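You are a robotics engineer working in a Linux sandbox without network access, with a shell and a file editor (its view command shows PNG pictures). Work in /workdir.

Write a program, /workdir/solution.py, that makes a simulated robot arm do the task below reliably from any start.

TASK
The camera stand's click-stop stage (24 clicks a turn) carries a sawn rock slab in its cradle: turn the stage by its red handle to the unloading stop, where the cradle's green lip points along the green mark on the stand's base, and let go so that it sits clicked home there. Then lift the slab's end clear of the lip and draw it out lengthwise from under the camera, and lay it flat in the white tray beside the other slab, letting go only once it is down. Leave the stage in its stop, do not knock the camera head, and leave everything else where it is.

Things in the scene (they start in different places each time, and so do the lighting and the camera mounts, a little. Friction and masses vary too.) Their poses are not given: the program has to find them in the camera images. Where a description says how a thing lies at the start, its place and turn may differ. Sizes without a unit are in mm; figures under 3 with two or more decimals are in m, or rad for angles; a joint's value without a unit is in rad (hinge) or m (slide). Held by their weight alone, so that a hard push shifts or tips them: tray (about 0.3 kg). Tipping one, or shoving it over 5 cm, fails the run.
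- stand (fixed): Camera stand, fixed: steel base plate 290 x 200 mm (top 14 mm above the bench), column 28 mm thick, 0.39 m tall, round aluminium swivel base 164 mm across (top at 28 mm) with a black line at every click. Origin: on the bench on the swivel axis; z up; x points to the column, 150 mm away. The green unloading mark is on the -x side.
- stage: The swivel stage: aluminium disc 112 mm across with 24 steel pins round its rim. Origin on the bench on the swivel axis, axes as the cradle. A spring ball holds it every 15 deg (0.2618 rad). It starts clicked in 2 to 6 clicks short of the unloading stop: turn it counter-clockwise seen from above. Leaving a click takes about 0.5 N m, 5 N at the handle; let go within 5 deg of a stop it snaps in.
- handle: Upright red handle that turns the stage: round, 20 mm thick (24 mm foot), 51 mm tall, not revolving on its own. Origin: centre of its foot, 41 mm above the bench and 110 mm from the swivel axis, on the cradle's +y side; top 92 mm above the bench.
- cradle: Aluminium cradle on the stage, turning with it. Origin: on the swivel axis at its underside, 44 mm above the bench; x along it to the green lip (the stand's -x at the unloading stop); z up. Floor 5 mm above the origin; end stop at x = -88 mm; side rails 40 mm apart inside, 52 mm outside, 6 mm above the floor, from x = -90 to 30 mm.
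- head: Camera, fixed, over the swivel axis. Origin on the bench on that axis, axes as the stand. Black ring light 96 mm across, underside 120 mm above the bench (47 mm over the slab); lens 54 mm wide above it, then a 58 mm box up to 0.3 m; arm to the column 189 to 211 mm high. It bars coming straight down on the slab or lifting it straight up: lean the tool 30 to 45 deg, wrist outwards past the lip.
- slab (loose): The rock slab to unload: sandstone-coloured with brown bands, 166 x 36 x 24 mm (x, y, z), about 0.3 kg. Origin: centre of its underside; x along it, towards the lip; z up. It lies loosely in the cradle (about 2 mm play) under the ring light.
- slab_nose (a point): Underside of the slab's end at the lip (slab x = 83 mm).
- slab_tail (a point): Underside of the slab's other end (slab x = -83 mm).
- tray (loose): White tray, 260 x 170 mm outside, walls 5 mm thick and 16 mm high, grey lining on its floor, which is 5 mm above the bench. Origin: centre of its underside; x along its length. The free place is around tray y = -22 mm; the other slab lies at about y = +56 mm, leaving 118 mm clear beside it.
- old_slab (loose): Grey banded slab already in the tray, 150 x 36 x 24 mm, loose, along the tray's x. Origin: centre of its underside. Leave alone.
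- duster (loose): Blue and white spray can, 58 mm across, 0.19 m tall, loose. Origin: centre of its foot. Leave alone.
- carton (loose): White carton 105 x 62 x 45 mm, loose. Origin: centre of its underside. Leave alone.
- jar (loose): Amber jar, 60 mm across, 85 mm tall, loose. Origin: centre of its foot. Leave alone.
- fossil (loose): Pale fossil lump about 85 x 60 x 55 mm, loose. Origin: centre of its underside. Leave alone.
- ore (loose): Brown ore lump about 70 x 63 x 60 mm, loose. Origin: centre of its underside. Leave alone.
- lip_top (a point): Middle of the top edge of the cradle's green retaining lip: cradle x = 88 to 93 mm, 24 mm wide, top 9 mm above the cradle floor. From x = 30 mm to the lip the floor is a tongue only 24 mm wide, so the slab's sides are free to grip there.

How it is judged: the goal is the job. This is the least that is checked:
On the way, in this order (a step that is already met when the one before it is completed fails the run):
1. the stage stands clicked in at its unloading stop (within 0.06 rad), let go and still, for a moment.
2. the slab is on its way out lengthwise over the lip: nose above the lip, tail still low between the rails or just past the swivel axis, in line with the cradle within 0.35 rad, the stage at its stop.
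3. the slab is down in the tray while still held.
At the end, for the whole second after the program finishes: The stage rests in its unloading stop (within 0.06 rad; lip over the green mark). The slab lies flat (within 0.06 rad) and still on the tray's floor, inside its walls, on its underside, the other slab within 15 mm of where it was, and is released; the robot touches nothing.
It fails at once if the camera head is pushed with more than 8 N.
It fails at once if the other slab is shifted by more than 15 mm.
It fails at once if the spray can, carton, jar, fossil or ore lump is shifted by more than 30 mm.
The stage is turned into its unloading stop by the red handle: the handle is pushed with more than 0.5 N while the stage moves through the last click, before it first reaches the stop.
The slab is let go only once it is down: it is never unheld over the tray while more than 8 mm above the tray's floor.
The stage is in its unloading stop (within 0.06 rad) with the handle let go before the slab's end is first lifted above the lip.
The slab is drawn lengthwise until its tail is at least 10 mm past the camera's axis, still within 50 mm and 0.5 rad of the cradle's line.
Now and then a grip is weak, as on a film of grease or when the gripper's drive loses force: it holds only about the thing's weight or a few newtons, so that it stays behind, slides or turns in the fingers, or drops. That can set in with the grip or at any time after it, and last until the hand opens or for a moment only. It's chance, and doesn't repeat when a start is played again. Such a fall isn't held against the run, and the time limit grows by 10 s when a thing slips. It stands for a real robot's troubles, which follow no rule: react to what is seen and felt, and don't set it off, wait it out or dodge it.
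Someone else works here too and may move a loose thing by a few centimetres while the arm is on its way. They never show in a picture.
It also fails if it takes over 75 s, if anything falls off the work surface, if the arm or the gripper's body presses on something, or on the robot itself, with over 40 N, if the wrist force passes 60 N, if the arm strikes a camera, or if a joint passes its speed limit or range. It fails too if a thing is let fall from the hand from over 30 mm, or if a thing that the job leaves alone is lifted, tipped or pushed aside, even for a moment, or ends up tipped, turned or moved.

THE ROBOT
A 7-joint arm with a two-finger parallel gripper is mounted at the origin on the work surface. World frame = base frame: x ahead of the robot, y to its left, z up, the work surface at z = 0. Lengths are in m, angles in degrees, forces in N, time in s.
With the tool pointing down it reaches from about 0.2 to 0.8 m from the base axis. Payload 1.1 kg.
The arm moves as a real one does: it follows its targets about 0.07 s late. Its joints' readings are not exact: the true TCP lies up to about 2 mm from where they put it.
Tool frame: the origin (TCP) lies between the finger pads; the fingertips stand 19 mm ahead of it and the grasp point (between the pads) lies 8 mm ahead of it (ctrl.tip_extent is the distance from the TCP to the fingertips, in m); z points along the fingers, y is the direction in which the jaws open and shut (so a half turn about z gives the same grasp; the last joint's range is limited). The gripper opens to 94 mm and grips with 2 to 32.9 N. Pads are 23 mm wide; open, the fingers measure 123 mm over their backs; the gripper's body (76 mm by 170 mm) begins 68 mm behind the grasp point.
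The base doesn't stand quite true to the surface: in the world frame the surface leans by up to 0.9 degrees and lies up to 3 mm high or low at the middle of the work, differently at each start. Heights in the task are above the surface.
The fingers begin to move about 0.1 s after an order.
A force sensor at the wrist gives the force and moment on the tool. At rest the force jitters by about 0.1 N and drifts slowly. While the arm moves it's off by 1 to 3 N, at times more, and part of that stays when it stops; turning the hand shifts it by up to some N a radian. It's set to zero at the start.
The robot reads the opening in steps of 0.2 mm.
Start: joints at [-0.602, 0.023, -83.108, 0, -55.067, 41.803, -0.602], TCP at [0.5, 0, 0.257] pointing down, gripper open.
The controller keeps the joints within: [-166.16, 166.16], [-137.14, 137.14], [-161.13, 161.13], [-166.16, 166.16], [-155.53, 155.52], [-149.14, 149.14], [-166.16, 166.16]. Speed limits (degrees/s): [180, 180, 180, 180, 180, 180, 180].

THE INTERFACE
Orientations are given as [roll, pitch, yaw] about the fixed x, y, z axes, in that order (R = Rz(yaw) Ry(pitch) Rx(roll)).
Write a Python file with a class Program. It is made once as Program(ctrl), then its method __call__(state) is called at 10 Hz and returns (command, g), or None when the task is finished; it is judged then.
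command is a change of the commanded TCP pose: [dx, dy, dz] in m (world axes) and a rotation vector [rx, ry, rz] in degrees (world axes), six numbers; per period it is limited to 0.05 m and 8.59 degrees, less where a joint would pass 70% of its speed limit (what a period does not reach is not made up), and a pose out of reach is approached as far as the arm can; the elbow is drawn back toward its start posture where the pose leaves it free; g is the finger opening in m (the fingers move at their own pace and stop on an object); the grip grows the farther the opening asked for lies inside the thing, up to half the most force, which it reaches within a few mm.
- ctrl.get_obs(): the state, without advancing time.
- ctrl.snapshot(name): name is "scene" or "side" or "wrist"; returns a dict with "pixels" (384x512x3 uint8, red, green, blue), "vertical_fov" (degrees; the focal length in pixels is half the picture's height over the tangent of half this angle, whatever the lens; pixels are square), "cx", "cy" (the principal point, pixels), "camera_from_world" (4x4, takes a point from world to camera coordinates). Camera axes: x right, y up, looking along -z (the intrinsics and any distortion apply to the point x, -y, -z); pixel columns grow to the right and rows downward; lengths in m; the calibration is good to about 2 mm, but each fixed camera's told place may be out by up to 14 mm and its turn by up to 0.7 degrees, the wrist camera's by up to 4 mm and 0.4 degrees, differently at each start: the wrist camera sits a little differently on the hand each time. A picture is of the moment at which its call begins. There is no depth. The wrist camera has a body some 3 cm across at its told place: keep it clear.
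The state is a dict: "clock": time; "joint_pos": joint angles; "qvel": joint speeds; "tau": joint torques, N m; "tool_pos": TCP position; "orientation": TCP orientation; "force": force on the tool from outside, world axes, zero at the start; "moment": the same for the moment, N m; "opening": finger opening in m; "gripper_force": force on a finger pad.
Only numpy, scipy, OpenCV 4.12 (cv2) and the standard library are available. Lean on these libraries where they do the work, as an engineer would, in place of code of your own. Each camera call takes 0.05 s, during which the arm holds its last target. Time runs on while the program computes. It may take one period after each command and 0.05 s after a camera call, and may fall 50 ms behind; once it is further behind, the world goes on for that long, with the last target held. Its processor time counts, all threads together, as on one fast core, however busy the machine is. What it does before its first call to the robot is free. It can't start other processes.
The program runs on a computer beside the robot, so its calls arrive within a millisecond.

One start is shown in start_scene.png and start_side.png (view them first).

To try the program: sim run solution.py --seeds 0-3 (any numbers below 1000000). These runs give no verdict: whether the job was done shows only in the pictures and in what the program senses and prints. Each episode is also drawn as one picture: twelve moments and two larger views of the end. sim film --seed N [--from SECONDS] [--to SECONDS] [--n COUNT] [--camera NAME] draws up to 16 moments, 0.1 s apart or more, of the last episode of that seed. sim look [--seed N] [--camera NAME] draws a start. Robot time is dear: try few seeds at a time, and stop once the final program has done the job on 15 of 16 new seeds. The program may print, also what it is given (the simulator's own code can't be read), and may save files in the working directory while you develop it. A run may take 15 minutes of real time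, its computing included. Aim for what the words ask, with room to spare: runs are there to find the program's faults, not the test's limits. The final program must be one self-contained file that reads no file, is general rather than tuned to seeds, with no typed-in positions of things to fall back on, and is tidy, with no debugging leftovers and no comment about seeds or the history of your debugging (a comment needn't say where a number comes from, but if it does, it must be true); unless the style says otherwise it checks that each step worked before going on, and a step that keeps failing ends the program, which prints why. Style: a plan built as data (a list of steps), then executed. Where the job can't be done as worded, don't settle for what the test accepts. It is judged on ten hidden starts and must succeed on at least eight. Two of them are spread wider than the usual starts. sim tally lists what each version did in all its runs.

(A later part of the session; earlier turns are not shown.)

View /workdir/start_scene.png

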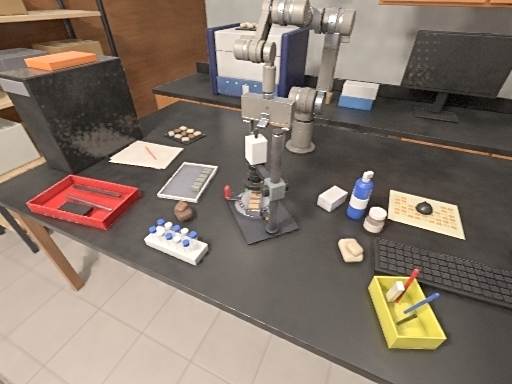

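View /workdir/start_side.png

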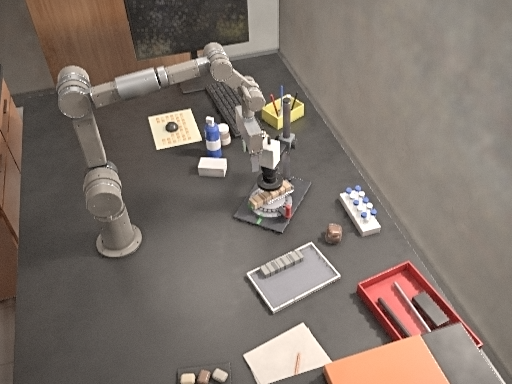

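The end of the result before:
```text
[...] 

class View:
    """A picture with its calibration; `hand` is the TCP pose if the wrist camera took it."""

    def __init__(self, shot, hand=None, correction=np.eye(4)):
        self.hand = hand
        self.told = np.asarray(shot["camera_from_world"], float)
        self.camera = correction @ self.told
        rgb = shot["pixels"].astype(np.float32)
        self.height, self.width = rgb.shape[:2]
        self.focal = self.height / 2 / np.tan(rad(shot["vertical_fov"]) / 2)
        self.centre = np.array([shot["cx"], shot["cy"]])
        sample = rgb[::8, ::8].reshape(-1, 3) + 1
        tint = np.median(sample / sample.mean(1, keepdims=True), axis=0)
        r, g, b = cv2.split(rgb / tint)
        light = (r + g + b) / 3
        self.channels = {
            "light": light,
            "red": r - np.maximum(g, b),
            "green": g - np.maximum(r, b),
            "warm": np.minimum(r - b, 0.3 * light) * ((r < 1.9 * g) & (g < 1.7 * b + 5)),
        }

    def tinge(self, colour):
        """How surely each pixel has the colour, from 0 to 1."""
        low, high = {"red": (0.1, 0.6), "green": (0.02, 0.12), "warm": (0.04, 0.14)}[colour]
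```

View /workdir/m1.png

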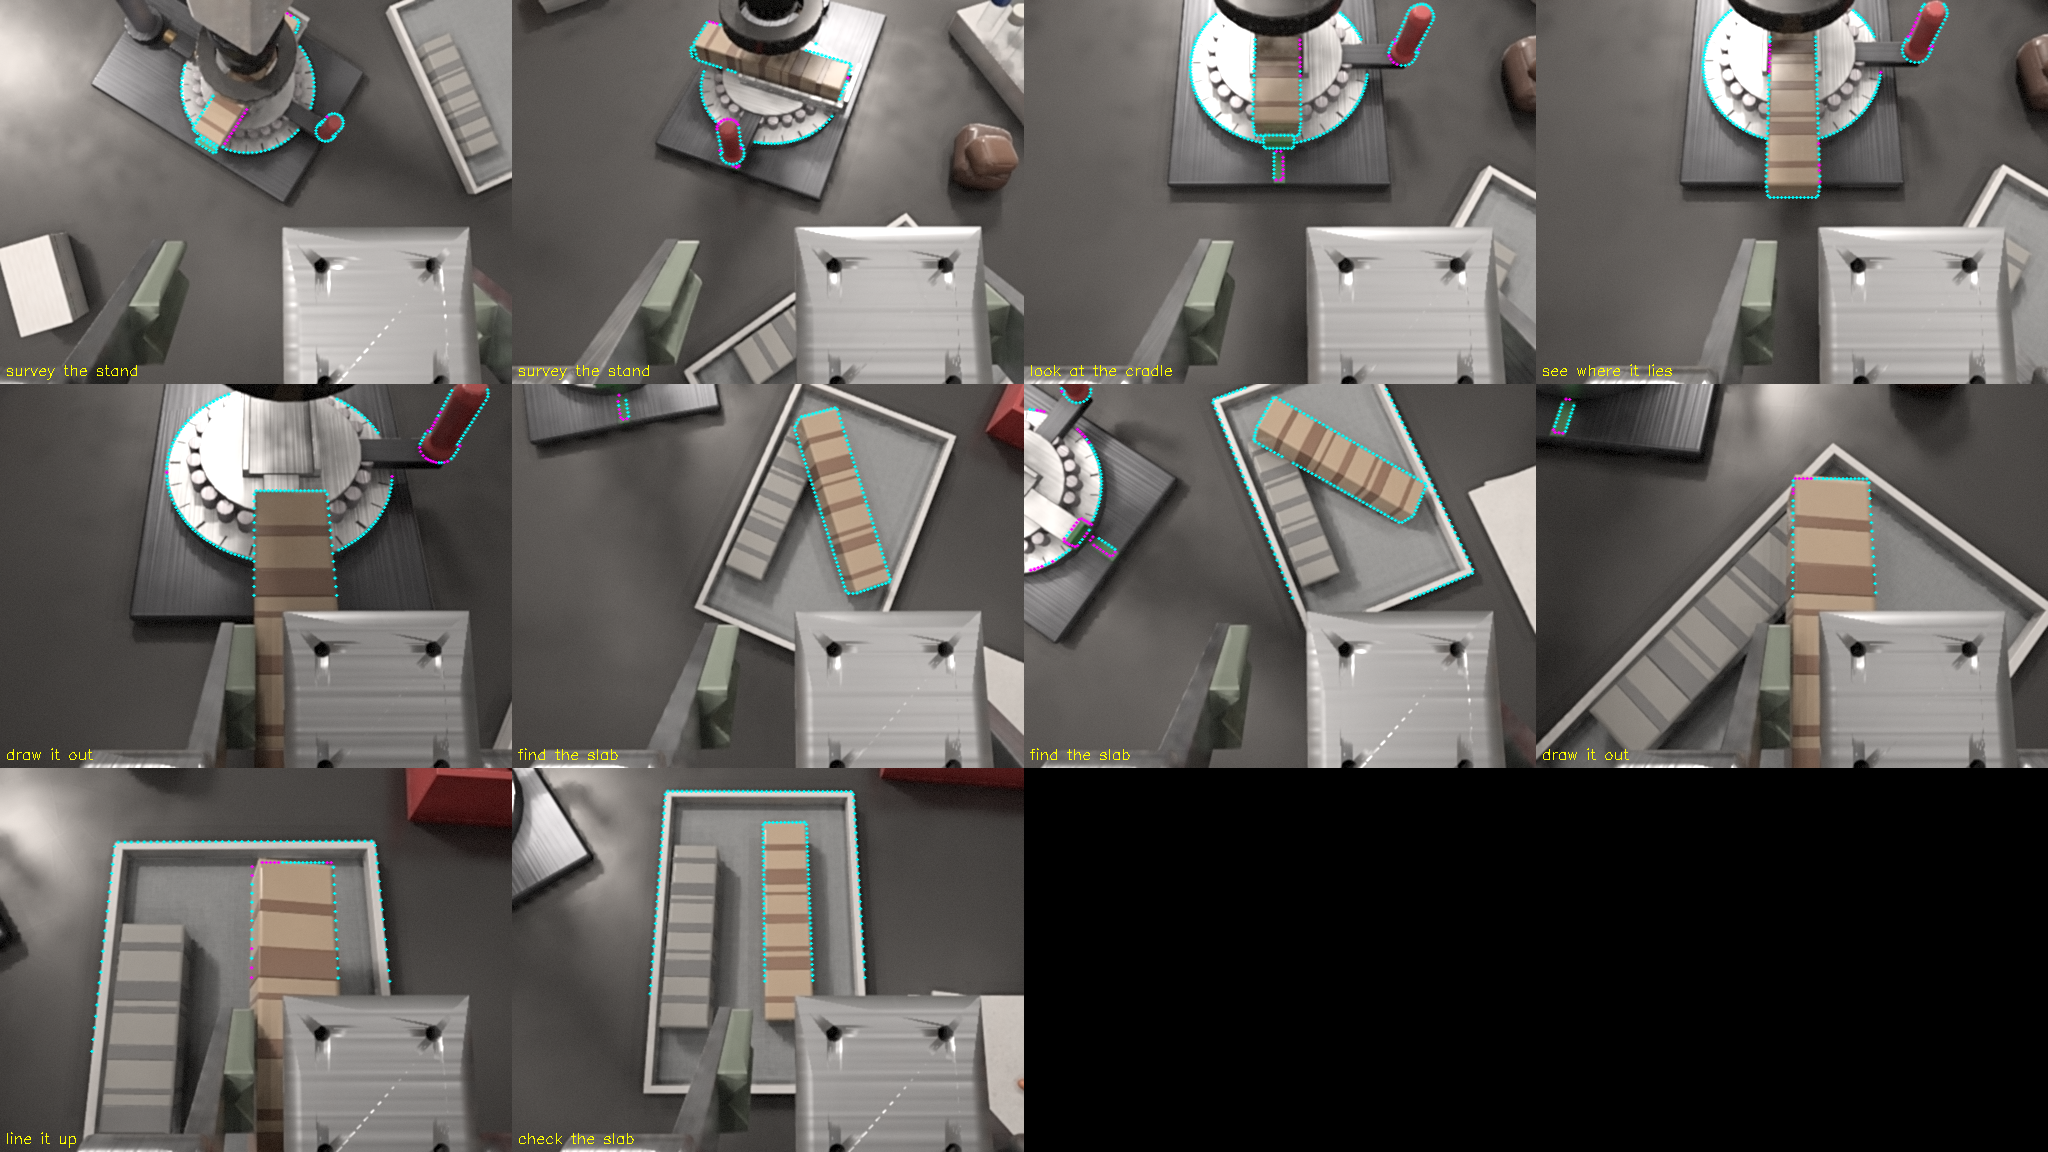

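```bash
cd /workdir; sim run solution.py --seeds 200-207 > f1.txt; sim run solution.py --seeds 208-215 > f2.txt; cat f1.txt f2.txt | grep -v -E "printed|drawn" | sed 's/peaks.*limit)://'; python3 - <<'E'
import cv2,numpy as np,glob
for n,b in(('m1.png',200),('m2.png',208)):
    ims=[cv2.resize(cv2.imread(glob.glob('pics/film_*_%d.png'%s)[0])[675:],None,fx=.8,fy=.8) for s in range(b,b+8)]
    cv2.imwrite(n,np.vstack([np.hstack(ims[i:i+2]) for i in range(0,8,2)]))
E
```

View /workdir/m1.png

View /workdir/m2.png

```text
seed 200: ran (42.18 s, 0.23 s of it while the program computed)
   {'wrist_N': 19.78, 'joint_speed': 0.61}
    the stage is 5.0 clicks short of its stop
    the lip points 0.2 deg from the mark
    done: the stage is in its stop and the slab lies in the tray
seed 201: ran (40.52 s, 0.27 s of it while the program computed)
   {'wrist_N': 18.42, 'joint_speed': 0.61}
    the stage is 4.0 clicks short of its stop
    the lip points 0.1 deg from the mark
    done: the stage is in its stop and the slab lies in the tray
seed 202: ran (39.61 s, 0.46 s of it while the program computed)
   {'wrist_N': 17.49, 'joint_speed': 0.61}
    the stage is 2.0 clicks short of its stop
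    the lip points 0.2 deg from the mark
    done: the stage is in its stop and the slab lies in the tray
seed 203: ran (40.37 s, 0.42 s of it while the program computed)
   {'wrist_N': 19.09, 'joint_speed': 0.63}
    the stage is 4.0 clicks short of its stop
    the lip points 0.0 deg from the mark
    done: the stage is in its stop and the slab lies in the tray
seed 204: ran (43.07 s, 0.32 s of it while the program computed)
   {'wrist_N': 17.4, 'joint_speed': 0.58}
    the stage is 5.0 clicks short of its stop
    the lip points 0.2 deg from the mark
    done: the stage is in its stop and the slab lies in the tray
seed 205: ran (43.17 s, 0.52 s of it while the program computed)
   {'wrist_N': 19.78, 'joint_speed': 0.67}
    the stage is 6.0 clicks short of its stop
    the lip points 0.2 deg from the mark
    done: the stage is in its stop and the slab lies in the tray
seed 206: ran (39.42 s, 0.47 s of it while the program computed)
   {'wrist_N': 21.85, 'joint_speed': 0.6}
    the stage is 2.0 clicks short of its stop
    the lip points 0.3 deg from the mark
    done: the stage is in its stop and the slab lies in the tray
seed 207: ran (43.93 s, 0.63 s of it while the program computed)
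   {'wrist_N': 16.6, 'joint_speed': 0.68}
    the stage is 5.0 clicks short of its stop
    the lip points 0.1 deg from the mark
    done: the stage is in its stop and the slab lies in the tray
8 run
seed 208: ran (40.45 s, 0.5 s of it while the program computed)
   {'wrist_N': 21.48, 'joint_speed': 0.65}
    the stage is 2.0 clicks short of its stop
    the lip points 0.0 deg from the mark
    done: the stage is in its stop and the slab lies in the tray
seed 209: ran (39.48 s, 0.53 s of it while the program computed)
   {'wrist_N': 20.77, 'joint_speed': 0.65}
    the stage is 2.0 clicks short of its stop
    the lip points 0.3 deg from the mark
    done: the stage is in its stop and the slab lies in the tray
seed 210: ran (39.76 s, 0.51 s of it while the program computed)
   {'wrist_N': 22.64, 'joint_speed': 0.68}
    the stage is 3.0 clicks short of its stop
    the lip points 0.4 deg from the mark
    done: the stage is in its stop and the slab lies in the tray
seed 211: ran (41.38 s, 0.53 s of it while the program computed)
   {'wrist_N': 17.97, 'joint_speed': 0.63}
    the stage is 4.0 clicks short of its stop
    the lip points 0.0 deg from the mark
    done: the stage is in its stop and the slab lies in the tray
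seed 212: ran (56.35 s, 0.4 s of it while the program computed)
   {'wrist_N': 21.34, 'joint_speed': 0.6}
    the stage is 3.0 clicks short of its stop
    the lip points 0.2 deg from the mark
    37.0 s, line it up: the tray does not stay in one place
    the lip points 0.3 deg from the mark
    done: the stage is in its stop and the slab lies in the tray
seed 213: ran (42.72 s, 0.37 s of it while the program computed)
   {'wrist_N': 16.99, 'joint_speed': 0.59}
    the stage is 6.0 clicks short of its stop
    the lip points 0.0 deg from the mark
    done: the stage is in its stop and the slab lies in the tray
seed 214: ran (42.13 s, 0.38 s of it while the program computed)
   {'wrist_N': 18.03, 'joint_speed': 0.67}
    the stage is 6.0 clicks short of its stop
    the lip points 0.3 deg from the mark
    done: the stage is in its stop and the slab lies in the tray
seed 215: ran (40.58 s, 0.33 s of it while the program computed)
   {'wrist_N': 19.23, 'joint_speed': 0.6}
    the stage is 4.0 clicks short of its stop
    the lip points 0.1 deg from the mark
    done: the stage is in its stop and the slab lies in the tray
8 run
```

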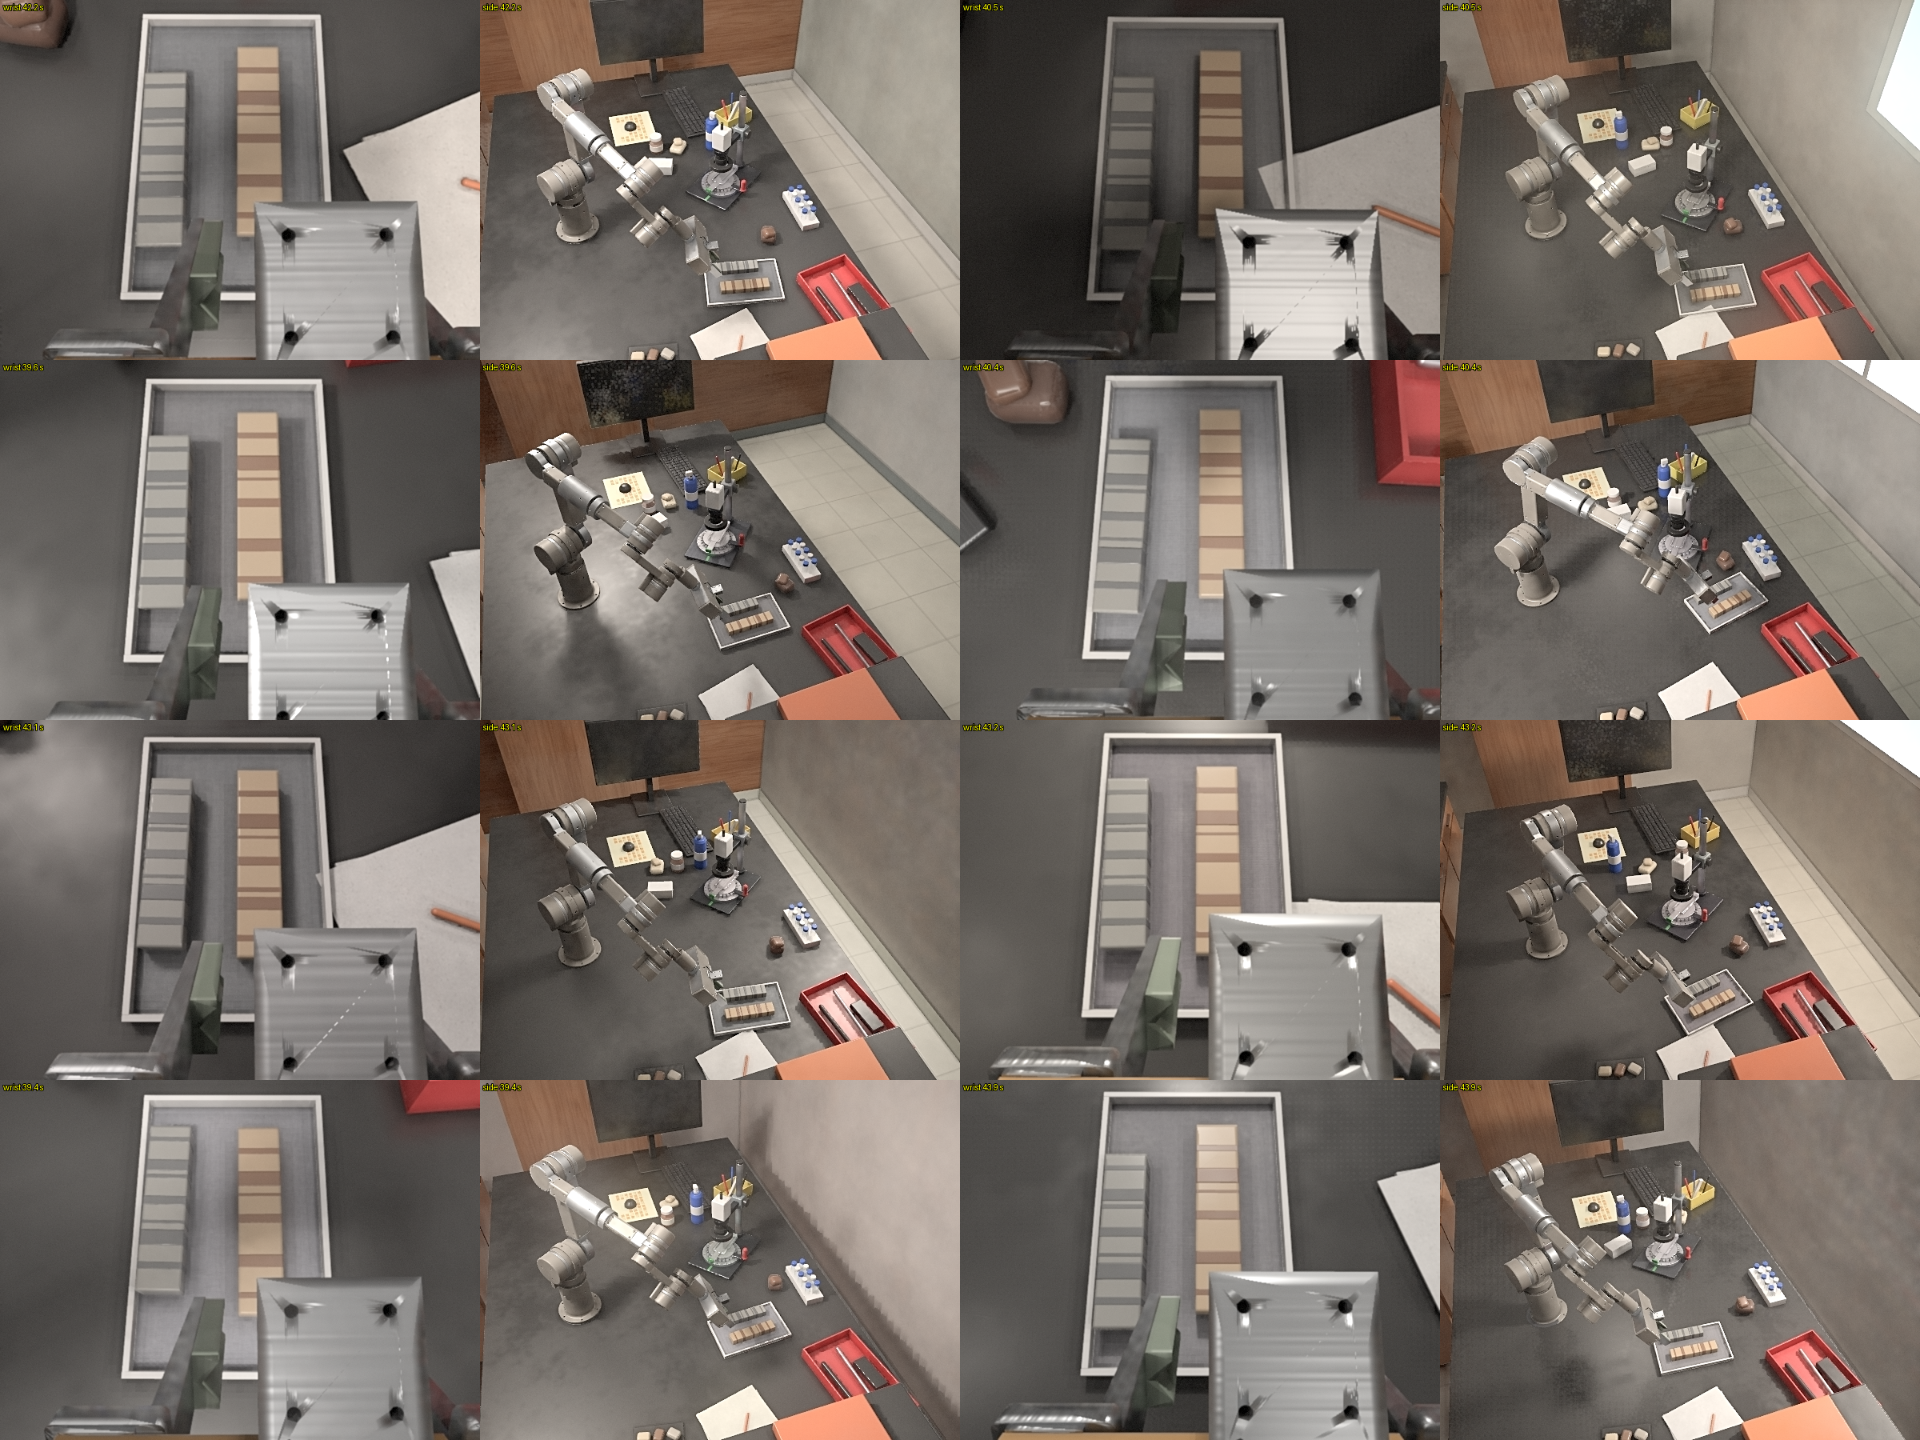

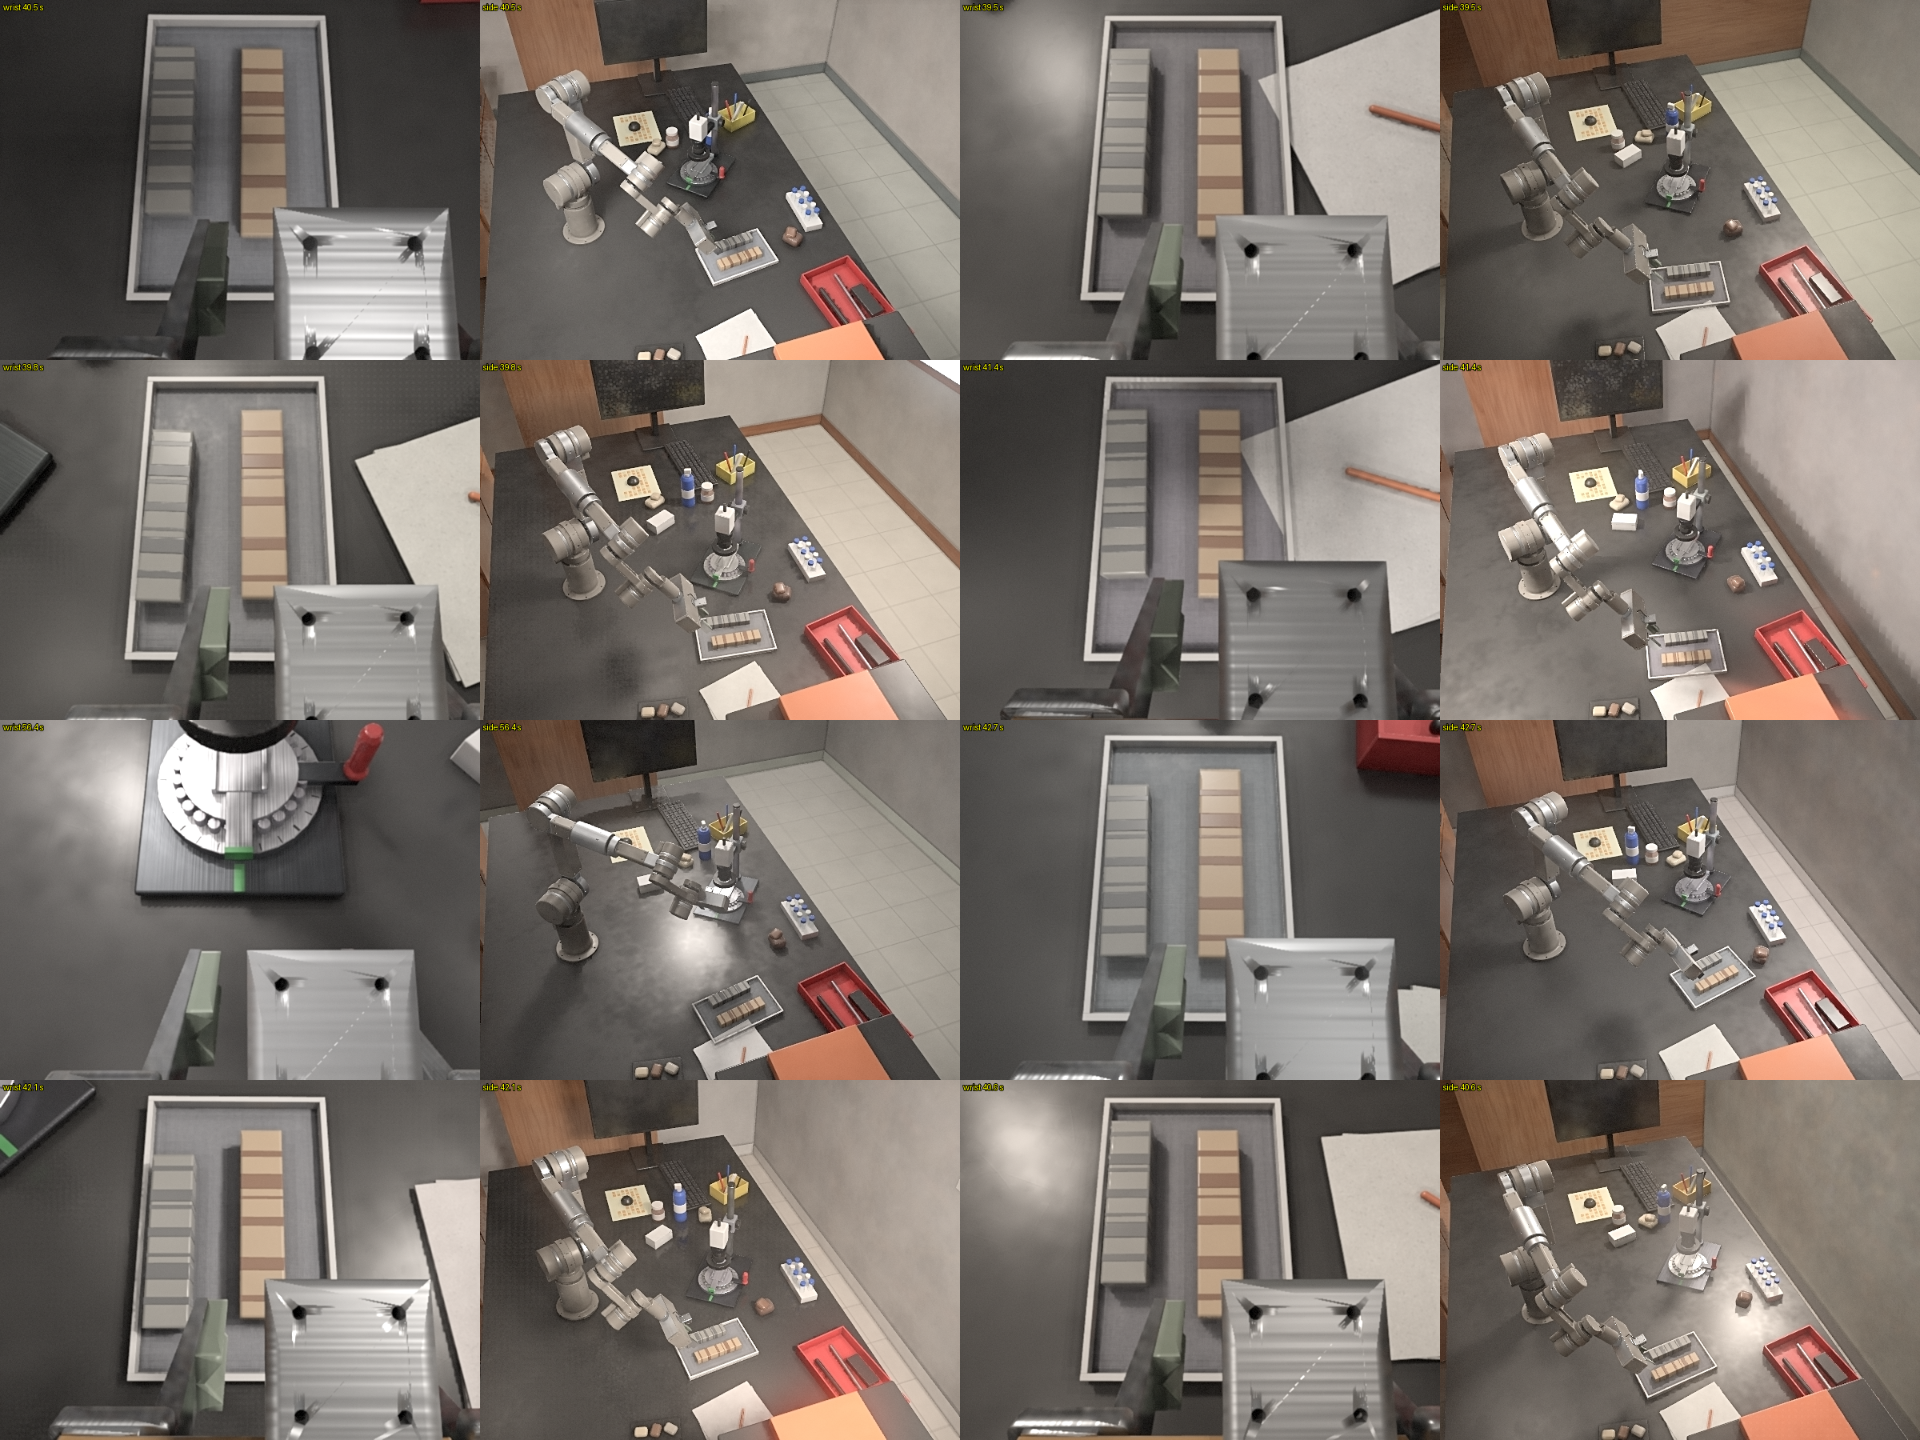

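```bash
cd /workdir; sim film --seed 212 --from 27 --to 53 --n 16 --camera wrist; sim tally | tail -25
```

```text
picture: /workdir/pics/part_1_212.png
versions 1-1: 2 runs
version 2, col.py: 1 runs, on seeds 0; peak wrist force 1 N, highest fall 0 mm, largest shift of a thing to be left alone 0 mm
version 3, probe.py: 16 runs, on seeds 1-16; peak wrist force 0 N, highest fall 0 mm, largest shift of a thing to be left alone 0 mm
version 4, dev.py: 1 runs, on seeds 0; peak wrist force 12 N, highest fall 0 mm, largest shift of a thing to be left alone 0 mm
version 5, dev.py: 4 runs, on seeds 1-4; peak wrist force 18 N, highest fall 7 mm, largest shift of a thing to be left alone 0 mm
version 6, dev.py: 4 runs, on seeds 3,5-7; peak wrist force 66 N, highest fall 0 mm, largest shift of a thing to be left alone 0 mm
version 7, dev.py: 3 runs, on seeds 3,6-7; peak wrist force 21 N, highest fall 0 mm, largest shift of a thing to be left alone 0 mm
version 8, dev.py: 4 runs, on seeds 0,3,6-7; peak wrist force 22 N, highest fall 34 mm, largest shift of a thing to be left alone 0 mm
version 9, dev.py: 4 runs, on seeds 0,3,5-6; peak wrist force 35 N, highest fall 19 mm, largest shift of a thing to be left alone 1 mm
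version 10, dev.py: 8 runs, on seeds 8-15; peak wrist force 24 N, highest fall 0 mm, largest shift of a thing to be left alone 0 mm
version 11, solution.py: 8 runs, on seeds 100-107; peak wrist force 22 N, highest fall 0 mm, largest shift of a thing to be left alone 0 mm
version 12, dev.py: 2 runs, on seeds 3,13; peak wrist force 20 N, highest fall 24 mm, largest shift of a thing to be left alone 4 mm
version 13, solution.py as it stands: 16 runs, on seeds 200-215; peak wrist force 23 N, highest fall 0 mm, largest shift of a thing to be left alone 0 mm
```

View /workdir/pics/part_1_212.png

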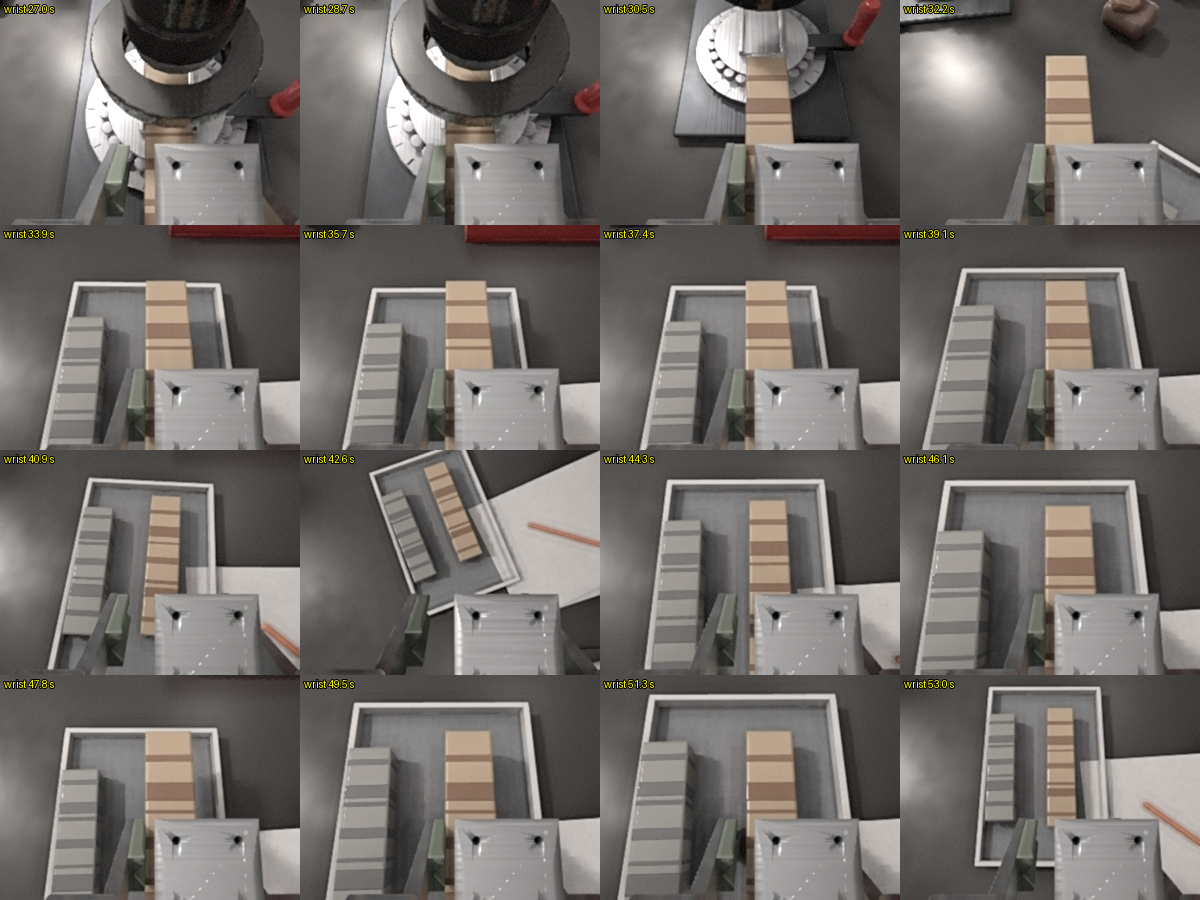

